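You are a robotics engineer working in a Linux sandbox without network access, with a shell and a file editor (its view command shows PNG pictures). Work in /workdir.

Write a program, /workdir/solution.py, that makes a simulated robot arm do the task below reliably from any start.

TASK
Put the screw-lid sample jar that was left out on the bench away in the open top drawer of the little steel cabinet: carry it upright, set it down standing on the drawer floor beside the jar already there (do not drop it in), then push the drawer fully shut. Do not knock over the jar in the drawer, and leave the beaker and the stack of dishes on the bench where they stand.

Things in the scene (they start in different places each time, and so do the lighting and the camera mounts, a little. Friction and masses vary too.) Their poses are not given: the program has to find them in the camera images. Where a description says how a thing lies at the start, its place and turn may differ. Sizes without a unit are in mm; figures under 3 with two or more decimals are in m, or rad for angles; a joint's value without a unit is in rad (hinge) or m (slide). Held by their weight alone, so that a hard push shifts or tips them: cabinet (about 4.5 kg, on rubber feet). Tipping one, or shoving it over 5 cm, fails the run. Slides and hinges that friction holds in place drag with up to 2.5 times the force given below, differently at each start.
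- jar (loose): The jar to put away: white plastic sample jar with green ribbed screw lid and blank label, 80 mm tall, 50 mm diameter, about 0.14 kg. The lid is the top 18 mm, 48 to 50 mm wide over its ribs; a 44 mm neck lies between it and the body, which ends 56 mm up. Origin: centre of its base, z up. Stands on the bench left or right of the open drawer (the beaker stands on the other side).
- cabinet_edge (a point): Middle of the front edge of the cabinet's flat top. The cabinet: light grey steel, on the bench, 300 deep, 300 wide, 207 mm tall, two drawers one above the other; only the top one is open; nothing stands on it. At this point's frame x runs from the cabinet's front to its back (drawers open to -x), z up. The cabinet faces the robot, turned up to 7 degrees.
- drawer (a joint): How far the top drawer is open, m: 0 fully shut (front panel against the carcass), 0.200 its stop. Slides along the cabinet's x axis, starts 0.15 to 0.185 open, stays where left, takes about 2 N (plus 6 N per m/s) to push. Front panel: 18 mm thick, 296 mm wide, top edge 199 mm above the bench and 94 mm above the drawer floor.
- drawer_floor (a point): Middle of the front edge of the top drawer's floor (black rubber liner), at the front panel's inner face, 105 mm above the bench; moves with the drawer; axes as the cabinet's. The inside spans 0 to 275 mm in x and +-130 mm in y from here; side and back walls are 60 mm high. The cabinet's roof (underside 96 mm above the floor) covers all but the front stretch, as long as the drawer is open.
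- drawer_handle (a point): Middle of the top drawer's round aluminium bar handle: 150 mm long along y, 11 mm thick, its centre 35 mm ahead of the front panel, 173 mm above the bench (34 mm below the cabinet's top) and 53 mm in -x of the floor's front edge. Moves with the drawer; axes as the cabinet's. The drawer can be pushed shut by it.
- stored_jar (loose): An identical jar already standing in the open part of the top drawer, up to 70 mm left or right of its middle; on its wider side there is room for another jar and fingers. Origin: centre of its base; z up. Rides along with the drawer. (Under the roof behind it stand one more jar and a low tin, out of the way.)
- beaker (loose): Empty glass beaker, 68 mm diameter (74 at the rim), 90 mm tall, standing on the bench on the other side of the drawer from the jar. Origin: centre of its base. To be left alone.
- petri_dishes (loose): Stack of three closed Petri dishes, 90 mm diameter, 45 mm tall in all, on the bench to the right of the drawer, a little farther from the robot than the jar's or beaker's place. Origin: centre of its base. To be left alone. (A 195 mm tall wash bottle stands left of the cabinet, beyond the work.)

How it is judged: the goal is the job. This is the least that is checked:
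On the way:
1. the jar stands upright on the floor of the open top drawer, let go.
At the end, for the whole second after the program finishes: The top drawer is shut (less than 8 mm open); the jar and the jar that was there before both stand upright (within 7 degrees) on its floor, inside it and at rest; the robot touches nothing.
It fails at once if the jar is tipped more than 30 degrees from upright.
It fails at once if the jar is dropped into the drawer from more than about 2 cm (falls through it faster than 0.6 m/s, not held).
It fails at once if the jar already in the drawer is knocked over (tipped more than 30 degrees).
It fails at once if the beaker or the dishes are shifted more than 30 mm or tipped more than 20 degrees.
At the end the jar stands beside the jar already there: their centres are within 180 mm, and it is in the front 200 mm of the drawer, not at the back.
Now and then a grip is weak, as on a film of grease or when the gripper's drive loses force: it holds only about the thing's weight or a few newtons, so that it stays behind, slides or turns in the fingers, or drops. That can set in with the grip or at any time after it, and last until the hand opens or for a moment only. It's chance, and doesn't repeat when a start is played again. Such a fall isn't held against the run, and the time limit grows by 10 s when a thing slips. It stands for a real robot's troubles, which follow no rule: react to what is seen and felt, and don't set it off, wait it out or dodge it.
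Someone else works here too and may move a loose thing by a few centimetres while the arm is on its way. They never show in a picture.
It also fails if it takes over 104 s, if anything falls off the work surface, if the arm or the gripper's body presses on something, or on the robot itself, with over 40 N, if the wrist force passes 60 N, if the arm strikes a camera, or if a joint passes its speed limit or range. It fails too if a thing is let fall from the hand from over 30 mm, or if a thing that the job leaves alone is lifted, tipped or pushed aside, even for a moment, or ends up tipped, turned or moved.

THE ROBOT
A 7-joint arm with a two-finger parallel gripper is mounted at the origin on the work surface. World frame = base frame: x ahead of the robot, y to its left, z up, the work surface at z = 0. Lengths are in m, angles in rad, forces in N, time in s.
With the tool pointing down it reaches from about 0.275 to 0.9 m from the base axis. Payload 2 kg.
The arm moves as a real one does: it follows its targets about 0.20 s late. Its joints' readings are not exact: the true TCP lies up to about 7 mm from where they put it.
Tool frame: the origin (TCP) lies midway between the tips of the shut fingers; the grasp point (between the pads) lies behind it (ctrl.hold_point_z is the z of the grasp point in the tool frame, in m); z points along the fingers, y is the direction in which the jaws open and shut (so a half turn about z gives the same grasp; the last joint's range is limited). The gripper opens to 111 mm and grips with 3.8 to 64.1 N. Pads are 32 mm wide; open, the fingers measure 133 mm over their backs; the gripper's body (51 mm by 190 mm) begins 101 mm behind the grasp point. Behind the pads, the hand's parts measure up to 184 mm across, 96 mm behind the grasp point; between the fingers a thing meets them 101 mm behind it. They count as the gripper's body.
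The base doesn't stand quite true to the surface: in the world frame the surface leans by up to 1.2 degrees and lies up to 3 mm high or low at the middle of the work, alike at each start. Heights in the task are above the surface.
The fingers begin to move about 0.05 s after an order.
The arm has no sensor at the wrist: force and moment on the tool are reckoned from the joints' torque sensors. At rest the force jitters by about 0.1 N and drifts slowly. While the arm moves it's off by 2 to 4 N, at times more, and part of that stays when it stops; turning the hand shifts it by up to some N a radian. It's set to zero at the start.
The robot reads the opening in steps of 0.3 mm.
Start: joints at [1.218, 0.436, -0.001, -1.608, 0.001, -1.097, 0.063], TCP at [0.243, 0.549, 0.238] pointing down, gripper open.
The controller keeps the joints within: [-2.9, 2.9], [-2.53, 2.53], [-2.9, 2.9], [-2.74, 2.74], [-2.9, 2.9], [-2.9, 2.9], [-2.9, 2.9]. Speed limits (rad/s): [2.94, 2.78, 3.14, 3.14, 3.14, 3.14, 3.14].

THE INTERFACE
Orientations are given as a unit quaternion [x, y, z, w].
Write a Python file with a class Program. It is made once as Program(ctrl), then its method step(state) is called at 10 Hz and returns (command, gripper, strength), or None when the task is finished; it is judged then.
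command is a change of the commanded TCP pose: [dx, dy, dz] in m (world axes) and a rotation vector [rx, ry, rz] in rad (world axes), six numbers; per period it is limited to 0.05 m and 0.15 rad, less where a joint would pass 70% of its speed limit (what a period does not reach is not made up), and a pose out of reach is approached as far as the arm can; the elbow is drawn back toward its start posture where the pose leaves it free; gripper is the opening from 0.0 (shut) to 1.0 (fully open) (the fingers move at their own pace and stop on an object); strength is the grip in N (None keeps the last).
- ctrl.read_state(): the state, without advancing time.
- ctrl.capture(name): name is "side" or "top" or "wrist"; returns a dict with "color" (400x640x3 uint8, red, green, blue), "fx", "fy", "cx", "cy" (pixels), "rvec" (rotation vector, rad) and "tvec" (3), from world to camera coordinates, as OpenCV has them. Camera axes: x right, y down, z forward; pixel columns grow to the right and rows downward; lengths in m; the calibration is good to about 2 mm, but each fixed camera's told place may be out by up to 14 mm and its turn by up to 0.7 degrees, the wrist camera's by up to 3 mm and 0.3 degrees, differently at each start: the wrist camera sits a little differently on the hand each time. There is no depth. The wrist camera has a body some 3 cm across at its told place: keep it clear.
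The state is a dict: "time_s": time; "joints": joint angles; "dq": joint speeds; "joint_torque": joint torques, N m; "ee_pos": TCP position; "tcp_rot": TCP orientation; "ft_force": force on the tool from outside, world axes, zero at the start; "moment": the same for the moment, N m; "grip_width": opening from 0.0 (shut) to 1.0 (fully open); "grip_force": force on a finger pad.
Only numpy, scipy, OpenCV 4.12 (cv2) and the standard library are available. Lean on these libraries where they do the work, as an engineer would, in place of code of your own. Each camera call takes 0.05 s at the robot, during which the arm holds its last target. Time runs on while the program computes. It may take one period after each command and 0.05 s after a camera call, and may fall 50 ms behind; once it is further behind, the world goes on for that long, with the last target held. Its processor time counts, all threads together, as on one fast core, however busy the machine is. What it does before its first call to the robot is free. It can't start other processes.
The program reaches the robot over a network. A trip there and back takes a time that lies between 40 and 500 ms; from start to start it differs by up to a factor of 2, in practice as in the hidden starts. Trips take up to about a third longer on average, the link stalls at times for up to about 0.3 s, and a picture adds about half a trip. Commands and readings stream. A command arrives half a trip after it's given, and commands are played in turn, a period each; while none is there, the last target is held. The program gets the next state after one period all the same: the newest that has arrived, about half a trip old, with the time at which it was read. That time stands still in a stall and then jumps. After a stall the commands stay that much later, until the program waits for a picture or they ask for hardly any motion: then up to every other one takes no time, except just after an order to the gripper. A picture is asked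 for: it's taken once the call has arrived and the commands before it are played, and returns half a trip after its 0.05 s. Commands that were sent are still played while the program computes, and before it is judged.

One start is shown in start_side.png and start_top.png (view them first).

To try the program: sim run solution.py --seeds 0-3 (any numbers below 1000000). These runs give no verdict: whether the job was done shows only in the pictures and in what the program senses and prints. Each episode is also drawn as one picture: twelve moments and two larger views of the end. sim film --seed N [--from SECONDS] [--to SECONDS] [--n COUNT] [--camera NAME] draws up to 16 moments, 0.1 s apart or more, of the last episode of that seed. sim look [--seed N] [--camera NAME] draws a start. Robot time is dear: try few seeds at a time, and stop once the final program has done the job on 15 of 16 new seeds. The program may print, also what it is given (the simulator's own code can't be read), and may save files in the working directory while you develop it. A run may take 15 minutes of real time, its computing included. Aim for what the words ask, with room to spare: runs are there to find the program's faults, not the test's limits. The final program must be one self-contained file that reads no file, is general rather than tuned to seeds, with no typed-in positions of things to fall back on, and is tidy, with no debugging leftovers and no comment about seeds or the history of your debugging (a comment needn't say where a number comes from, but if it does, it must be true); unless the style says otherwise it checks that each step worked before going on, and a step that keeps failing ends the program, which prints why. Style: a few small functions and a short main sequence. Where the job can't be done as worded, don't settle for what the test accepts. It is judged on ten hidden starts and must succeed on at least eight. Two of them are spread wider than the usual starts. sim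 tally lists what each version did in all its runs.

View /workdir/start_side.png

View /workdir/start_top.png

```bash
cd /workdir; ls -la; sim --help; sim run --help; sim look --help; sim film --help; nproc; python3 -c "import cv2,scipy,numpy;print(cv2.__version__,scipy.__version__,numpy.__version__)"
```

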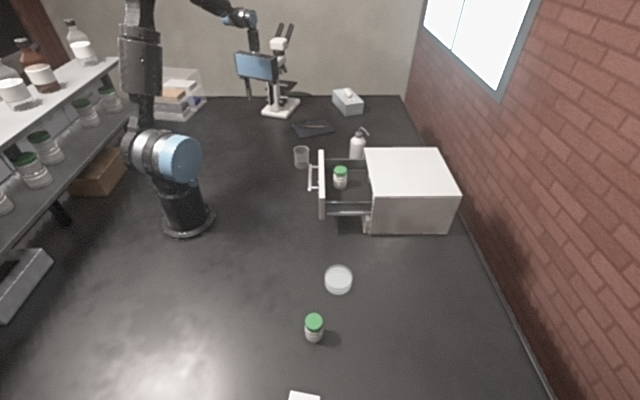

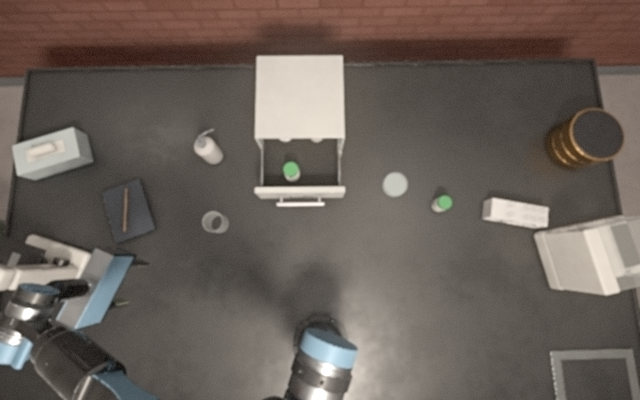

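```text
total 660
drwxr-xr-x  3 agent agent   4096 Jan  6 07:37 .
drwxr-xr-x 23 root  root    4096 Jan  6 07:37 ..
drwxr-xr-x  2 agent agent   4096 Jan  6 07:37 pics
-rw-r--r--  1 agent agent 334571 Jan  1  1970 start_side.png
-rw-r--r--  1 agent agent 325648 Jan  1  1970 start_top.png
usage: sim [-h] {run,look,film,tally} ...

positional arguments:
  {run,look,film,tally}

options:
  -h, --help            show this help message and exit
usage: sim run [-h] [--seeds SEEDS] [--film] program

positional arguments:
  program

options:
  -h, --help     show this help message and exit
  --seeds SEEDS
  --film
usage: sim look [-h] [--seed SEED] [--camera CAMERA]

options:
  -h, --help       show this help message and exit
  --seed SEED
  --camera CAMERA
usage: sim film [-h] [--seed SEED] [--from START] [--to STOP] [--n N]
                [--camera CAMERA]

options:
  -h, --help       show this help message and exit
  --seed SEED
  --from START
  --to STOP
  --n N
  --camera CAMERA
4
4.12.0 1.16.1 2.3.5
```

```bash
cd /workdir; for s in 0 1 2 3 4 5; do sim look --seed $s; done; sim look --seed 0 --camera wrist; ls pics; sim tally
```

```text
picture: /workdir/pics/look_1.png
picture: /workdir/pics/look_2.png
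picture: /workdir/pics/look_3.png
picture: /workdir/pics/look_4.png
picture: /workdir/pics/look_5.png
picture: /workdir/pics/look_6.png
picture: /workdir/pics/look_7.png
look_1.png
look_2.png
look_3.png
look_4.png
look_5.png
look_6.png
look_7.png
no runs yet
```

```bash
cd /workdir; python3 -c "
import cv2,numpy as np
ims=[cv2.imread(f'pics/look_{i}.png') for i in range(1,8)]
print([i.shape for i in ims])
"
cat > probe.py <<'E'
import numpy as np, cv2, pickle,time
class Program:
    def __init__(s,ctrl):
        s.c=ctrl
        st=ctrl.read_state(); print(st, ctrl.hold_point_z, [a for a in dir(ctrl) if not a.startswith('_')])
        d={n:ctrl.capture(n) for n in ('top','side','wrist')}
        for n in d: print(n,{k:v for k,v in d[n].items() if k!='color'})
        d['st']=st
        pickle.dump(d,open('/workdir/data/start_%d.pkl'%(time.time()*1000),'wb'))
        print(ctrl.read_state()['time_s'])
    def step(s,st): return None
E
mkdir -p data; sim run probe.py --seeds 0-1; ls data
```

View /workdir/pics/look_1.png

View /workdir/pics/look_7.png

```text
[(400, 640, 3), (400, 640, 3), (400, 640, 3), (400, 640, 3), (400, 640, 3), (400, 640, 3), (400, 640, 3)]
seed 0: ran (2.62 s)
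  peaks (forces smoothed over 0.04 s; joint_speed as a share of its limit): {'wrist_N': 0.02, 'joint_speed': 0.0}
  printed:
    {'time_s': 0.0, 'joints': array([ 1.21835977e+00,  4.36282745e-01, -1.07684394e-03, -1.60899144e+00,
            7.13710388e-04, -1.09718769e+00,  6.30563449e-02]), 'dq': array([-0.00371891, -0.00145685, -0.00319258,  0.0002377 ,  0.0018537 ,
            0.0054103 ,  0.00036642]), 'joint_torque': array([ 4.09595953e-01, -4.53709926e+01, -1.99023398e+00,  1.38600552e+01,
           -6.87948981e-01, -1.27912297e-02,  3.55326490e-03]), 'ee_pos': array([0.24263611, 0.54826268, 0.23817374]), 'tcp_rot': array([ 8.38102476e-01,  5.45512642e-01, -4.02177856e-04,  1.87374586e-04]), 'ft_force': array([0., 0., 0.]), 'moment': array([-0.00323543, -0.00209279, -0.0048666 ]), 'grip_force': 0.0, 'grip_width': 1.0006206152185644} -0.0115 ['Unreachable', 'capture', 'hold_point_z', 'read_state']
    top {'fx': 335.41729968546116, 'fy': 335.41729968546116, 'cx': 322.0950004531022, 'cy': 197.01968374216585, 'rvec': array([ 2.09301647, -2.12244142,  0.21130723]), 'tvec': array([-0.02439853,  0.54459881,  1.17525371])}
    side {'fx': 312.01848170928105, 'fy': 312.01848170928105, 'cx': 321.18249284595385, 'cy': 195.30207346924664, 'rvec': array([2.2621548 , 0.00633731, 0.01510667]), 'tvec': array([-0.52141359,  0.08440614,  1.24418924])}
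    wrist {'fx': 313.12388566128914, 'fy': 313.12388566128914, 'cx': 317.9478538168235, 'cy': 198.41385656300162, 'rvec': array([-2.86631704,  0.60588022,  0.06633797]), 'tvec': array([0.00473213, 0.55806125, 0.56811048])}
    1.2
seed 1: ran (2.49 s)
  peaks (forces smoothed over 0.04 s; joint_speed as a share of its limit): {'wrist_N': 0.02, 'joint_speed': 0.0}
  printed:
    {'time_s': 0.0, 'joints': array([ 1.21839567e+00,  4.36315646e-01, -1.12691001e-03, -1.60902718e+00,
            7.23851766e-04, -1.09709273e+00,  6.29853854e-02]), 'dq': array([-3.17727690e-03, -8.12955654e-05,  3.87405316e-03,  3.44196308e-03,
            2.31863655e-03,  2.59881383e-03,  1.42757285e-03]), 'joint_torque': array([ 4.10120982e-01, -4.53670859e+01, -1.98835588e+00,  1.38647057e+01,
           -6.84468931e-01, -1.12907783e-02,  3.49209628e-03]), 'ee_pos': array([0.24264231, 0.54826806, 0.23814288]), 'tcp_rot': array([ 8.38086985e-01,  5.45536453e-01, -3.87977902e-04,  1.84378776e-04]), 'ft_force': array([0., 0., 0.]), 'moment': array([ 0.00480241, -0.01098768,  0.00325082]), 'grip_force': 0.0, 'grip_width': 1.0006206152185644} -0.0115 ['Unreachable', 'capture', 'hold_point_z', 'read_state']
    top {'fx': 335.41729968546116, 'fy': 335.41729968546116, 'cx': 322.0950004531022, 'cy': 197.01968374216585, 'rvec': array([ 2.05130024, -2.14243994,  0.20578346]), 'tvec': array([0.01645957, 0.53060197, 1.190535  ])}
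    side {'fx': 312.01848170928105, 'fy': 312.01848170928105, 'cx': 321.18249284595385, 'cy': 195.30207346924664, 'rvec': array([ 2.27843944e+00, -3.68637214e-02, -6.23960680e-04]), 'tvec': array([-0.52140738,  0.10320338,  1.24387903])}
    wrist {'fx': 313.12388566128914, 'fy': 313.12388566128914, 'cx': 317.9478538168235, 'cy': 198.41385656300162, 'rvec': array([-2.86631748,  0.60587985,  0.06633756]), 'tvec': array([0.0047312 , 0.55806078, 0.56811299])}
    1.0583
2 run
start_1799221115048.pkl
start_1799221115094.pkl
```

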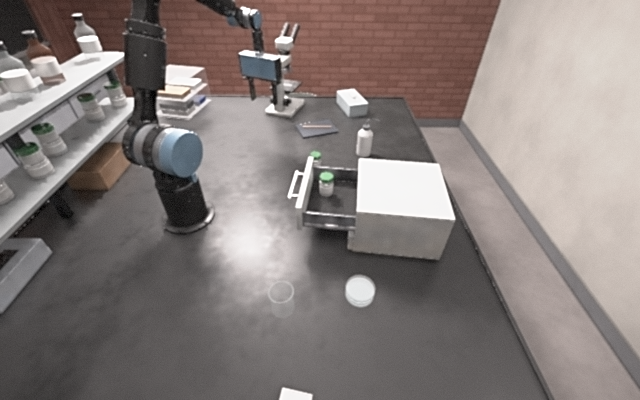

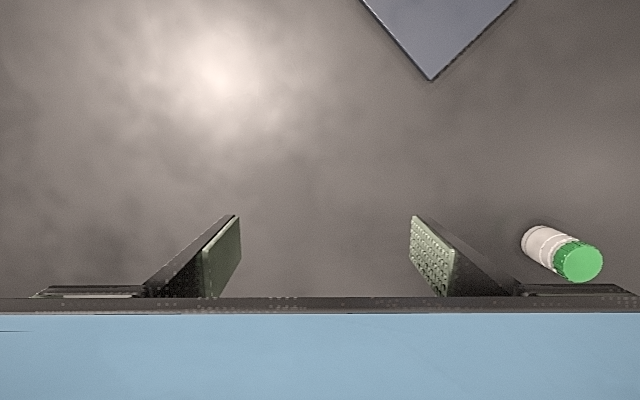

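```bash
cd /workdir; for s in 0 1 2 3 4 5 6 7 8 9 10 11; do sim look --seed $s --camera top; done >/dev/null; python3 -c "
import cv2,numpy as np,pickle,glob
from scipy.spatial.transform import Rotation as R
ims=[cv2.imread(f'pics/look_{i}.png') for i in range(8,20)]
cv2.imwrite('m.png',np.vstack([np.hstack(ims[i*3:i*3+3]) for i in range(4)]))
np.set_printoptions(precision=4,suppress=True)
for f in sorted(glob.glob('data/start*')):
  d=pickle.load(open(f,'rb'))
  for n in ('top','side','wrist'):
    Rc=R.from_rotvec(d[n]['rvec']).as_matrix(); C=-Rc.T@d[n]['tvec']; print(n,C,Rc[2])
  Rt=R.from_quat(d['st']['tcp_rot']).as_matrix(); print(Rt); print(Rt.T@(C-d['st']['ee_pos'])); print(Rt.T@Rc.T)
"
```

View /workdir/m.png

```text
top [ 0.2617 -0.0273  1.2767] [ 0.2156  0.0166 -0.9764]
side [ 0.5092 -0.8916  0.8806] [ 0.0118  0.7596 -0.6503]
wrist [0.2657 0.6116 0.4353] [-0.0871 -0.1958 -0.9768]
[[ 0.4048  0.9144 -0.0004]
 [ 0.9144 -0.4048 -0.0007]
 [-0.0009 -0.0001 -1.    ]]
[ 0.0671 -0.0045 -0.1972]
[[ 0.0001 -0.977  -0.2135]
 [ 1.      0.0001 -0.0003]
 [ 0.0003 -0.2135  0.977 ]]
top [ 0.2893 -0.0407  1.2622] [ 0.2069  0.0071 -0.9783]
side [ 0.5096 -0.9049  0.8651] [ 0.0088  0.7704 -0.6376]
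wrist [0.2657 0.6116 0.4353] [-0.0871 -0.1958 -0.9768]
[[ 0.4048  0.9144 -0.0005]
 [ 0.9144 -0.4048 -0.0008]
 [-0.0009 -0.0001 -1.    ]]
[ 0.0671 -0.0045 -0.1972]
[[ 0.0001 -0.977  -0.2134]
 [ 1.      0.0002 -0.0003]
 [ 0.0003 -0.2134  0.977 ]]
```

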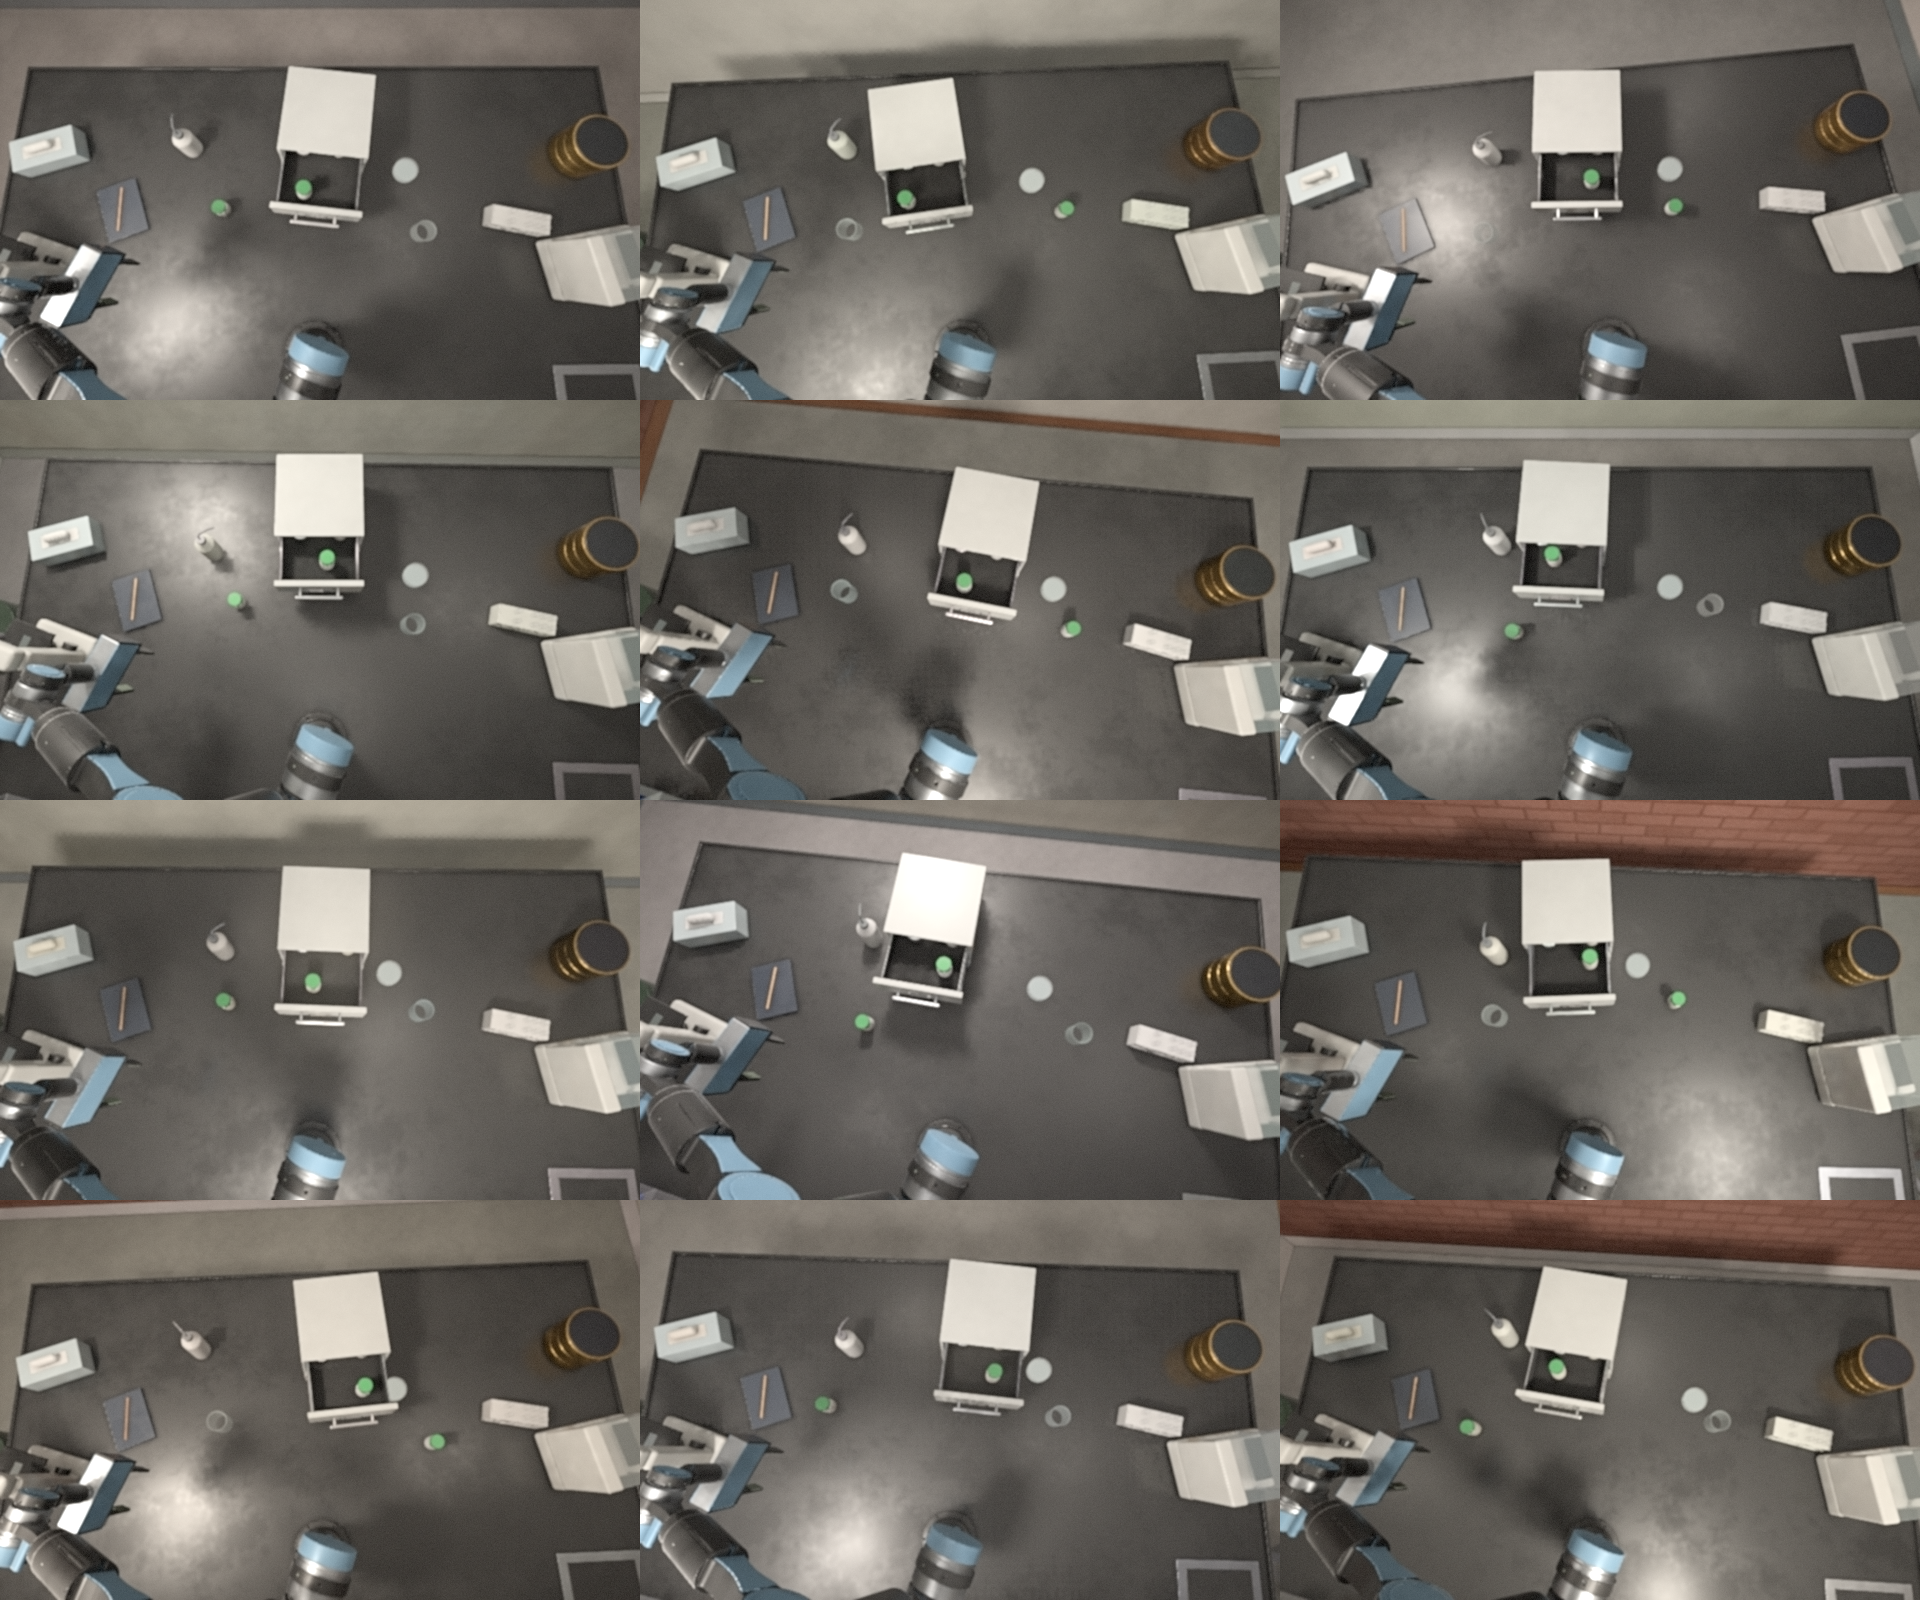

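```bash
cd /workdir; cat > probe2.py <<'E'
import numpy as np, cv2, pickle,time
from scipy.spatial.transform import Rotation as R
def hit(v,uv,z):
    Rc=R.from_rotvec(v['rvec']).as_matrix(); C=-Rc.T@v['tvec']
    d=Rc.T@np.array([(uv[0]-v['cx'])/v['fx'],(uv[1]-v['cy'])/v['fy'],1]); return C+d*(z-C[2])/d[2]
def lids(v):
    c=v['color'].astype(int); m=((c[...,1]-np.maximum(c[...,0],c[...,2]))>20).astype(np.uint8)
    n,l,s,ce=cv2.connectedComponentsWithStats(m)
    return [ce[i] for i in range(1,n) if s[i,4]>60]
class Program:
    def __init__(s,ctrl):
        s.c=ctrl; s.st=ctrl.read_state(); s.p=s.st['ee_pos'].copy(); s.r=R.from_quat(s.st['tcp_rot']); s.g=1.; s.f=20; s.log=[]; s.pics=[]
        s.gen=s.run()
    def cap(s,n):
        v=s.c.capture(n); v['st']=s.c.read_state(); v['name']=n; s.pics.append(v); return v
    def move(s,p,yaw,speed=.3):
        r=R.from_euler('z',yaw)*R.from_euler('x',np.pi); dr=(r*s.r.inv()).as_rotvec(); dp=np.array(p)-s.p
        n=int(max(np.linalg.norm(dp)/speed,np.linalg.norm(dr)/1.2)*15)+3
        for k in np.diff(.5-.5*np.cos(np.linspace(0,np.pi,n+1))):
            s.p=s.p+dp*k; yield np.r_[dp,dr]*k
        s.r=r
        for i in range(10): yield np.zeros(6)
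    def run(s):
        top=s.cap('top'); L=lids(top); a=sorted(L,key=lambda u:abs(u[0]-320))
        st=hit(top,a[0],.185); j=hit(top,a[1],.08); print(st,j)
        yield from s.move([st[0],0,.36],0); s.cap('wrist'); s.cap('top')
        yield from s.move([st[0]-.06,0,.40],0); s.cap('wrist')
        yield from s.move([j[0],j[1],.27],0); v=s.cap('wrist'); j=hit(v,min(lids(v),key=lambda u:np.hypot(u[0]-320,u[1]-200)),.078); print(j)
        yield from s.move([j[0],j[1],.11],0); v=s.cap('wrist'); j=hit(v,min(lids(v),key=lambda u:np.hypot(u[0]-320,u[1]-200)),.078); print(j)
        yield from s.move([j[0],j[1],.032],0,.1); s.cap('wrist'); s.cap('side')
        s.g=0
        for i in range(15): yield np.zeros(6)
        s.cap('wrist')
        yield from s.move([j[0],j[1],.06],0,.1); s.cap('wrist'); s.cap('side')
        yield from s.move([j[0],j[1],.036],0,.1)
        for i in range(20):
            s.p=s.p+[0,0,-.0005]; yield np.r_[0,0,-.0005,0,0,0]
        for i in range(10): yield np.zeros(6)
        s.cap('wrist')
        s.g=.7
        for i in range(10): yield np.zeros(6)
        s.cap('wrist')
        yield from s.move([j[0],j[1],.15],0,.1)
        s.g=0
        for i in range(15): yield np.zeros(6)
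        s.cap('wrist')
    def step(s,st):
        s.st=st; s.log.append(dict(st,cmd=s.p.copy(),g=s.g))
        try: return next(s.gen),s.g,s.f
        except StopIteration:
            pickle.dump((s.log,s.pics),open('/workdir/data/probe2.pkl','wb'))
E
sim run probe2.py --seeds 1; python3 -c "
import cv2,numpy as np,pickle
log,p=pickle.load(open('data/probe2.pkl','rb'))
ims=[v['color'][...,::-1] for v in p]; print(len(ims))
while len(ims)%3: ims.append(ims[0]*0)
cv2.imwrite('m.png',np.vstack([np.hstack(ims[i:i+3]) for i in range(0,len(ims),3)]))
np.set_printoptions(precision=4,suppress=True,linewidth=200)
for l in log[::2]: print('%.2f'%l['time_s'],l['cmd'],np.round((l['ee_pos']-l['cmd'])*1e3,1),np.round(l['ft_force'],1),l['g'],'%.3f %.1f %.3f'%(l['grip_width'],l['grip_force'],abs(l['dq']).max()))
"
```

View /workdir/m.png

```text
seed 1: ran (34.33 s)
  peaks (forces smoothed over 0.04 s; joint_speed as a share of its limit): {'wrist_N': 45.9, 'joint_speed': 0.18}
  printed:
    [0.51145118 0.18492457 0.185     ] [ 0.46956731 -0.38042751  0.08      ]
    [ 0.47897836 -0.39525976  0.078     ]
    [ 0.48039296 -0.3961248   0.078     ]
seed 1 drawn, picture: /workdir/pics/film_3_1.png
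1 run
14
0.00 [0.2426 0.5483 0.2381] [0. 0. 0.] [0. 0. 0.] 1.0 1.001 0.0 0.004
0.47 [0.2449 0.5436 0.2392] [-2.3  4.7 -1. ] [-0.   0.1  0.1] 1.0 1.001 0.0 0.003
0.64 [0.2517 0.5298 0.2423] [-9.1 18.5 -4.1] [-0.   0.1 -0. ] 1.0 1.001 0.0 0.004
0.87 [0.2628 0.5072 0.2473] [-19.   38.   -8.2] [-1.   1.7 -0.4] 1.0 1.001 0.0 0.056
1.03 [0.2777 0.4767 0.254 ] [-28.8  58.9 -12.8] [-1.1  2.1  1.3] 1.0 1.001 0.0 0.100
1.25 [0.296  0.4393 0.2624] [-36.2  75.  -16.2] [-0.1  2.6  0.7] 1.0 1.001 0.0 0.152
1.47 [0.3171 0.3963 0.2719] [-42.1  87.4 -18.8] [-0.8  1.7 -0.5] 1.0 1.001 0.0 0.175
1.63 [0.3403 0.3492 0.2824] [-50.4 105.8 -22.7] [-0.4  2.5 -0. ] 1.0 1.001 0.0 0.188
1.85 [0.3646 0.2994 0.2934] [-53.  110.9 -23.8] [-2.2  1.9 -0.8] 1.0 1.001 0.0 0.234
2.07 [0.3894 0.2488 0.3047] [-53.2 111.7 -24. ] [-1.8  0.3 -1.9] 1.0 1.001 0.0 0.291
2.23 [0.4138 0.1991 0.3157] [-57.6 120.7 -26. ] [-0.5  1.3 -0.4] 1.0 1.001 0.0 0.341
2.47 [0.437  0.1519 0.3262] [-52.7 108.8 -24. ] [-3.1  0.9 -1.2] 1.0 1.001 0.0 0.401
2.67 [0.458  0.1089 0.3358] [-49.6 101.8 -22.6] [-3.2  0.9 -0.6] 1.0 1.001 0.0 0.433
2.86 [0.4764 0.0715 0.3441] [-45.8  93.4 -20. ] [-2.8  1.3 -0.5] 1.0 1.001 0.0 0.452
3.04 [0.4913 0.0411 0.3509] [-41.   83.1 -17.6] [-2.4  2.3  0.3] 1.0 1.001 0.0 0.442
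3.27 [0.5024 0.0185 0.3559] [-30.8  61.5 -13. ] [-3.8  1.2 -0.4] 1.0 1.001 0.0 0.405
3.47 [0.5092 0.0047 0.359 ] [-22.1  43.   -9. ] [-3.6  1.8  0.4] 1.0 1.001 0.0 0.346
3.65 [ 0.5115 -0.      0.36  ] [-13.5  23.6  -4.9] [-3.7  1.5 -1.2] 1.0 1.001 0.0 0.279
3.86 [ 0.5115 -0.      0.36  ] [-4.5  8.6 -1.5] [-4.7  3.1 -1.9] 1.0 1.001 0.0 0.184
4.05 [ 0.5115 -0.      0.36  ] [-0.8  2.4 -0.4] [-5.2  3.  -0.7] 1.0 1.001 0.0 0.108
4.25 [ 0.5115 -0.      0.36  ] [ 0.6  1.4 -0.1] [-5.1  2.8 -1.5] 1.0 1.001 0.0 0.094
4.47 [ 0.5115 -0.      0.36  ] [0.3 0.8 0.5] [-5.4  2.7 -2. ] 1.0 1.001 0.0 0.090
4.66 [ 0.5115 -0.      0.36  ] [0.  0.5 0.4] [-5.3  2.5 -1.9] 1.0 1.001 0.0 0.088
5.63 [ 0.4965 -0.      0.37  ] [15.2  0.5 -9.7] [-5.1  2.4 -0.6] 1.0 1.001 0.0 0.005
5.84 [ 0.4665 -0.      0.39  ] [ 44.8   0.4 -29.5] [-4.7  2.1 -0.8] 1.0 1.001 0.0 0.036
6.07 [ 0.4515 -0.      0.4   ] [ 44.5  -0.4 -30.2] [-1.5  1.1 -1. ] 1.0 1.001 0.0 0.281
6.27 [ 0.4515 -0.      0.4   ] [ 18.2   0.1 -10.2] [-5.   1.5 -0.7] 1.0 1.001 0.0 0.290
6.45 [ 0.4515 -0.      0.4   ] [ 3.9  0.8 -0.3] [-4.2  1.4 -0.3] 1.0 1.001 0.0 0.080
6.66 [ 0.4515 -0.      0.4   ] [ 1.   1.1 -0.6] [-2.1  1.5 -0.2] 1.0 1.001 0.0 0.052
6.86 [ 0.4515 -0.      0.4   ] [ 0.5  0.4 -0.4] [-2.   2.1 -0.1] 1.0 1.001 0.0 0.045
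7.07 [ 0.4515 -0.      0.4   ] [0.3 0.3 0.2] [-1.6  1.7 -0.3] 1.0 1.001 0.0 0.043
7.66 [ 0.4518 -0.0071  0.3976] [-0.1  7.4  2.8] [-2.2  1.6 -0.1] 1.0 1.001 0.0 0.002
7.88 [ 0.4528 -0.0277  0.3905] [-1.2 27.8  9.6] [-1.8  1.8  0.1] 1.0 1.001 0.0 0.028
8.07 [ 0.4543 -0.0604  0.3794] [-2.6 54.7 19.3] [-2.8  3.   1.8] 1.0 1.001 0.0 0.133
8.28 [ 0.4563 -0.1027  0.3649] [-3.4 78.8 27.8] [-4.6  2.   1.1] 1.0 1.001 0.0 0.284
8.47 [ 0.4587 -0.1515  0.3482] [-4.2 98.6 34.2] [-4.8  2.6  1. ] 1.0 1.001 0.0 0.418
8.65 [ 0.4611 -0.2032  0.3306] [ -4.8 114.1  39.6] [-4.1  1.9  0.6] 1.0 1.001 0.0 0.511
8.83 [ 0.4635 -0.2539  0.3132] [ -6.  122.5  41.7] [-4.9  1.8  1. ] 1.0 1.001 0.0 0.564
9.07 [ 0.4657 -0.2999  0.2975] [ -5.5 109.5  37.3] [-2.5  1.4  0.5] 1.0 1.001 0.0 0.545
9.26 [ 0.4675 -0.3378  0.2846] [-5.6 98.  33.5] [-4.2  3.   0.3] 1.0 1.001 0.0 0.501
9.46 [ 0.4688 -0.3647  0.2754] [-5.4 77.  26.4] [-2.8  1.4  0.1] 1.0 1.001 0.0 0.450
9.68 [ 0.4695 -0.3787  0.2706] [-4.6 47.8 16.2] [-2.4  2.2  0.5] 1.0 1.001 0.0 0.351
9.88 [ 0.4696 -0.3804  0.27  ] [-3.3 20.8  6.7] [-5.7  1.4 -0.5] 1.0 1.001 0.0 0.241
10.07 [ 0.4696 -0.3804  0.27  ] [-0.7  6.   1.8] [-3.8  1.  -0.2] 1.0 1.001 0.0 0.120
10.27 [ 0.4696 -0.3804  0.27  ] [0.2 1.7 0.5] [-3.1  0.9  0.1] 1.0 1.001 0.0 0.072
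10.43 [ 0.4696 -0.3804  0.27  ] [1.1 0.9 0.2] [-3.2  0.9  0.7] 1.0 1.001 0.0 0.064
10.66 [ 0.4696 -0.3804  0.27  ] [0.6 0.6 0.5] [-2.6  1.1  0.4] 1.0 1.001 0.0 0.062
11.27 [ 0.4698 -0.3807  0.2668] [0.  0.6 3.7] [-2.2  0.8  0.1] 1.0 1.001 0.0 0.010
11.47 [ 0.4712 -0.383   0.2424] [-1.4  2.9 28. ] [-1.9  0.6  0.3] 1.0 1.001 0.0 0.006
11.66 [ 0.4736 -0.3868  0.2014] [-3.   6.2 65.8] [-2.6 -0.1  1.3] 1.0 1.001 0.0 0.121
11.86 [ 0.4762 -0.3909  0.1568] [-4.7  8.4 90.4] [-3.6 -1.1  1.6] 1.0 1.001 0.0 0.277
12.07 [ 0.4782 -0.3941  0.1227] [-4.7  7.6 84.6] [-2.8  0.1  2.2] 1.0 1.001 0.0 0.413
12.27 [ 0.479  -0.3953  0.11  ] [-3.5  5.1 55.5] [-3.9  1.   1.7] 1.0 1.001 0.0 0.394
12.43 [ 0.479  -0.3953  0.11  ] [-2.2  2.6 24.1] [-4.8 -0.3  3. ] 1.0 1.001 0.0 0.282
12.68 [ 0.479  -0.3953  0.11  ] [-0.3  1.1  2.4] [-4.6  2.4  3.1] 1.0 1.001 0.0 0.062
12.87 [ 0.479  -0.3953  0.11  ] [0.5 0.4 1.2] [-5.1  2.5  2.9] 1.0 1.001 0.0 0.027
13.08 [ 0.479  -0.3953  0.11  ] [0.3 0.5 0.3] [-4.6  2.   3. ] 1.0 1.001 0.0 0.022
13.28 [ 0.479  -0.3953  0.11  ] [0.2 0.4 0.1] [-4.6  1.9  3. ] 1.0 1.001 0.0 0.020
13.93 [ 0.479  -0.3953  0.1061] [0.1 0.4 4.2] [-4.4  2.   2.6] 1.0 1.001 0.0 0.002
14.13 [ 0.4792 -0.3954  0.0953] [ 0.1  0.6 14.8] [-4.5  2.   2.6] 1.0 1.001 0.0 0.014
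14.33 [ 0.4795 -0.3956  0.0797] [ 0.3  0.3 28.2] [-4.7  1.6  3.1] 1.0 1.001 0.0 0.068
14.51 [ 0.4798 -0.3958  0.0623] [-0.2  0.5 36.2] [-4.4  1.5  1.2] 1.0 1.001 0.0 0.120
14.74 [ 0.4801 -0.396   0.0467] [-0.4  0.8 33.8] [-3.   1.1  1.9] 1.0 1.001 0.0 0.155
14.93 [ 0.4803 -0.3961  0.0359] [-0.4  0.7 28.4] [-5.1  2.2  1.7] 1.0 1.001 0.0 0.155
15.14 [ 0.4804 -0.3961  0.032 ] [-0.2  0.7 16.4] [-4.2 -1.1  2.2] 1.0 1.001 0.0 0.122
15.32 [ 0.4804 -0.3961  0.032 ] [0.1 0.5 6.8] [-3.6  0.6 -0.3] 1.0 1.001 0.0 0.081
15.53 [ 0.4804 -0.3961  0.032 ] [0.1 0.5 1.2] [-3.3  0.   0.4] 1.0 1.001 0.0 0.018
15.74 [ 0.4804 -0.3961  0.032 ] [0.3 0.3 0.7] [-3.9  0.   0.4] 1.0 1.001 0.0 0.009
15.94 [ 0.4804 -0.3961  0.032 ] [0.3 0.3 0.5] [-4.1 -0.   0.3] 1.0 1.001 0.0 0.006
16.11 [ 0.4804 -0.3961  0.032 ] [0.2 0.4 0.4] [-4.3 -0.4  0.5] 1.0 1.001 0.0 0.009
17.16 [ 0.4804 -0.3961  0.032 ] [ 0.1  0.5 -0. ] [-4.6 -0.1  0.8] 0 1.001 0.0 0.005
17.35 [ 0.4804 -0.3961  0.032 ] [0.2 0.3 0.3] [-4.6  0.   0.2] 0 0.818 0.0 0.004
17.52 [ 0.4804 -0.3961  0.032 ] [0.3 0.3 0.4] [-4.5  0.1  0.7] 0 0.447 20.0 0.009
17.77 [ 0.4804 -0.3961  0.032 ] [0.3 0.3 0.3] [-4.6 -0.2  0.6] 0 0.447 20.0 0.008
17.96 [ 0.4804 -0.3961  0.032 ] [0.3 0.3 0.4] [-4.4 -0.2  0.4] 0 0.447 20.0 0.004
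18.16 [ 0.4804 -0.3961  0.032 ] [0.3 0.3 0.4] [-4.3 -0.5  0.7] 0 0.447 20.0 0.004
18.36 [ 0.4804 -0.3961  0.032 ] [0.3 0.3 0.4] [-4.2 -0.5  0.9] 0 0.447 20.0 0.006
18.98 [ 0.4804 -0.3961  0.0334] [ 0.3  0.4 -1. ] [-4.2 -0.7  1.6] 0 0.447 20.0 0.003
19.17 [ 0.4804 -0.3961  0.0429] [  0.3   0.4 -10.5] [-4.2 -0.7  1.9] 0 0.447 20.0 0.003
19.37 [ 0.4804 -0.3961  0.0547] [ -0.    0.8 -21.9] [-3.5 -0.4 -2.4] 0 0.447 20.0 0.028
19.60 [ 0.4804 -0.3961  0.06  ] [ -0.7   1.1 -19.1] [-4.  -0.5 -3.4] 0 0.447 20.0 0.096
19.76 [ 0.4804 -0.3961  0.06  ] [ 0.3  0.3 -9.1] [-5.1 -0.3 -3.8] 0 0.447 20.0 0.092
19.98 [ 0.4804 -0.3961  0.06  ] [ 0.5  0.2 -0.7] [-4.1 -0.7 -3.4] 0 0.447 20.0 0.029
20.20 [ 0.4804 -0.3961  0.06  ] [ 0.1  0.5 -0.1] [-4.1 -0.8 -3.6] 0 0.447 20.0 0.004
20.40 [ 0.4804 -0.3961  0.06  ] [ 0.1  0.5 -0.1] [-4.1 -1.  -4. ] 0 0.447 20.0 0.005
20.59 [ 0.4804 -0.3961  0.06  ] [0.2 0.4 0.2] [-3.9 -1.3 -3.6] 0 0.447 20.0 0.006
21.62 [ 0.4804 -0.3961  0.054 ] [0.4 0.3 6.5] [-4.1 -1.6 -3.5] 0 0.447 20.0 0.003
21.82 [ 0.4804 -0.3961  0.042 ] [ 0.3  0.3 18.4] [-3.9 -1.4 -3.2] 0 0.447 20.0 0.007
21.99 [ 0.4804 -0.3961  0.036 ] [ 0.9 -0.1 22. ] [-4.8 -1.4 -2.4] 0 0.447 20.0 0.078
22.20 [ 0.4804 -0.3961  0.036 ] [0.2 0.5 9.7] [-3.9 -0.8 -1.2] 0 0.447 20.0 0.098
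22.42 [ 0.4804 -0.3961  0.036 ] [-0.2  0.8  1. ] [-3.6  0.3 -0.2] 0 0.447 20.0 0.030
22.61 [ 0.4804 -0.3961  0.036 ] [0.3 0.3 0.6] [-4.   0.7  0.3] 0 0.447 20.0 0.004
22.82 [ 0.4804 -0.3961  0.036 ] [0.3 0.4 0.5] [-3.7  0.7  0.3] 0 0.447 20.0 0.002
23.03 [ 0.4804 -0.3961  0.036 ] [0.3 0.4 0.4] [-3.8  0.8  0.3] 0 0.447 20.0 0.003
23.23 [ 0.4804 -0.3961  0.035 ] [0.2 0.3 1.4] [-3.7  0.8  0.4] 0 0.447 20.0 0.006
23.43 [ 0.4804 -0.3961  0.034 ] [0.3 0.3 2.4] [-3.7  0.9  0.4] 0 0.447 20.0 0.002
23.62 [ 0.4804 -0.3961  0.033 ] [0.3 0.4 2.6] [-3.6  1.   0.5] 0 0.447 20.0 0.011
23.82 [ 0.4804 -0.3961  0.032 ] [0.2 0.4 2.5] [-3.2  0.8  0.5] 0 0.447 20.0 0.009
24.02 [ 0.4804 -0.3961  0.031 ] [0.3 0.4 2.5] [-3.1  1.1 -0. ] 0 0.447 20.0 0.009
24.22 [ 0.4804 -0.3961  0.03  ] [0.2 0.4 2.6] [-3.4  1.1  0. ] 0 0.447 20.0 0.008
24.43 [ 0.4804 -0.3961  0.029 ] [0.2 0.4 3.3] [-4.4  3.1 10.7] 0 0.447 20.0 0.003
24.62 [ 0.4804 -0.3961  0.028 ] [0.2 0.4 4.2] [-5.1  5.2 21.4] 0 0.447 20.1 0.002
24.81 [ 0.4804 -0.3961  0.027 ] [0.2 0.4 5.2] [-6.3  7.3 30.9] 0 0.447 20.1 0.005
25.02 [ 0.4804 -0.3961  0.026 ] [0.2 0.3 6.1] [-7.4  9.3 41. ] 0 0.447 20.2 0.004
25.23 [ 0.4804 -0.3961  0.026 ] [0.4 0.4 5.8] [-8.  11.3 47.5] 0 0.447 20.3 0.005
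25.42 [ 0.4804 -0.3961  0.026 ] [0.8 0.1 5. ] [-7.9 11.  44.4] 0 0.447 20.2 0.029
25.62 [ 0.4804 -0.3961  0.026 ] [0.9 0.  4.8] [-7.2 11.1 46.4] 0 0.447 20.3 0.003
25.82 [ 0.4804 -0.3961  0.026 ] [0.9 0.  4.8] [-7.2 11.  46.4] 0 0.447 20.3 0.003
26.02 [ 0.4804 -0.3961  0.026 ] [0.9 0.  4.8] [-7.3 11.2 46.3] 0 0.447 20.3 0.004
26.64 [ 0.4804 -0.3961  0.026 ] [0.9 0.1 4.8] [-7.2 11.1 46.4] 0.7 0.447 20.3 0.006
26.80 [ 0.4804 -0.3961  0.026 ] [ 1.7 -0.7  2.7] [-4.   0.6  1.1] 0.7 0.551 0.0 0.048
27.05 [ 0.4804 -0.3961  0.026 ] [ 0.3  0.2 -0.2] [-3.2  0.5  1.1] 0.7 0.700 0.0 0.004
27.26 [ 0.4804 -0.3961  0.026 ] [ 0.1  0.4 -0.1] [-3.2 -0.   0.6] 0.7 0.700 0.0 0.003
27.44 [ 0.4804 -0.3961  0.026 ] [ 0.   0.4 -0.1] [-3.2  0.3  0.6] 0.7 0.700 0.0 0.004
28.12 [ 0.4804 -0.3961  0.0288] [-0.1  0.5 -3. ] [-3.1  0.1  0.7] 0.7 0.700 0.0 0.004
28.30 [ 0.4804 -0.3961  0.0368] [ -0.1   0.5 -11. ] [-2.9  0.2  0.5] 0.7 0.700 0.0 0.003
28.52 [ 0.4804 -0.3961  0.0493] [ -1.    1.2 -22. ] [-2.8 -0.4 -0.5] 0.7 0.700 0.0 0.046
28.72 [ 0.4804 -0.3961  0.0653] [ -0.3   0.6 -29.2] [-3.6  0.9 -2.8] 0.7 0.700 0.0 0.084
28.91 [ 0.4804 -0.3961  0.0834] [  0.1   0.4 -35.2] [-2.6  1.5 -3.3] 0.7 0.700 0.0 0.129
29.11 [ 0.4804 -0.3961  0.1018] [  0.3   0.3 -38.2] [-1.5  2.6 -3. ] 0.7 0.700 0.0 0.159
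29.27 [ 0.4804 -0.3961  0.119 ] [  0.4   0.3 -40.8] [-3.2  1.4 -1.4] 0.7 0.700 0.0 0.171
29.50 [ 0.4804 -0.3961  0.1334] [  0.4   0.4 -34.8] [-3.3  1.6 -0.2] 0.7 0.700 0.0 0.178
29.70 [ 0.4804 -0.3961  0.1439] [  0.3   0.3 -27.8] [-3.1  0.5 -1.1] 0.7 0.700 0.0 0.161
29.91 [ 0.4804 -0.3961  0.1493] [  0.5   0.6 -18.3] [-3.2  0.3 -2.4] 0.7 0.700 0.0 0.128
30.11 [ 0.4804 -0.3961  0.15  ] [ 0.4  0.4 -8.1] [-5.1  0.2 -0.4] 0.7 0.700 0.0 0.090
30.31 [ 0.4804 -0.3961  0.15  ] [ 0.3  0.3 -1.7] [-4.5  1.8 -1.8] 0.7 0.700 0.0 0.041
30.50 [ 0.4804 -0.3961  0.15  ] [ 0.2  0.5 -0.2] [-3.3  2.8 -1.6] 0.7 0.700 0.0 0.006
30.71 [ 0.4804 -0.3961  0.15  ] [ 0.1  0.5 -0. ] [-3.4  2.8 -1.7] 0.7 0.700 0.0 0.005
30.92 [ 0.4804 -0.3961  0.15  ] [0.2 0.4 0.3] [-3.1  2.6 -1.8] 0.7 0.700 0.0 0.005
31.11 [ 0.4804 -0.3961  0.15  ] [0.3 0.3 0.3] [-3.2  2.7 -1.9] 0 0.700 0.0 0.003
31.32 [ 0.4804 -0.3961  0.15  ] [0.3 0.4 0.4] [-3.3  2.7 -1.7] 0 0.695 0.0 0.004
31.50 [ 0.4804 -0.3961  0.15  ] [0.3 0.3 0.4] [-3.4  2.4 -1.6] 0 0.312 0.0 0.003
31.71 [ 0.4804 -0.3961  0.15  ] [0.3 0.3 0.4] [-3.4  2.6 -1.8] 0 0.007 0.0 0.003
31.89 [ 0.4804 -0.3961  0.15  ] [0.4 0.3 0.5] [-3.6  2.6 -1.7] 0 0.005 0.0 0.004
32.11 [ 0.4804 -0.3961  0.15  ] [0.4 0.3 0.4] [-3.6  2.6 -1.7] 0 0.005 0.0 0.007
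32.31 [ 0.4804 -0.3961  0.15  ] [0.4 0.2 0.5] [-3.7  2.6 -1.6] 0 0.005 0.0 0.003
32.51 [ 0.4804 -0.3961  0.15  ] [0.4 0.3 0.4] [-3.9  2.6 -1.5] 0 0.005 0.0 0.003
```

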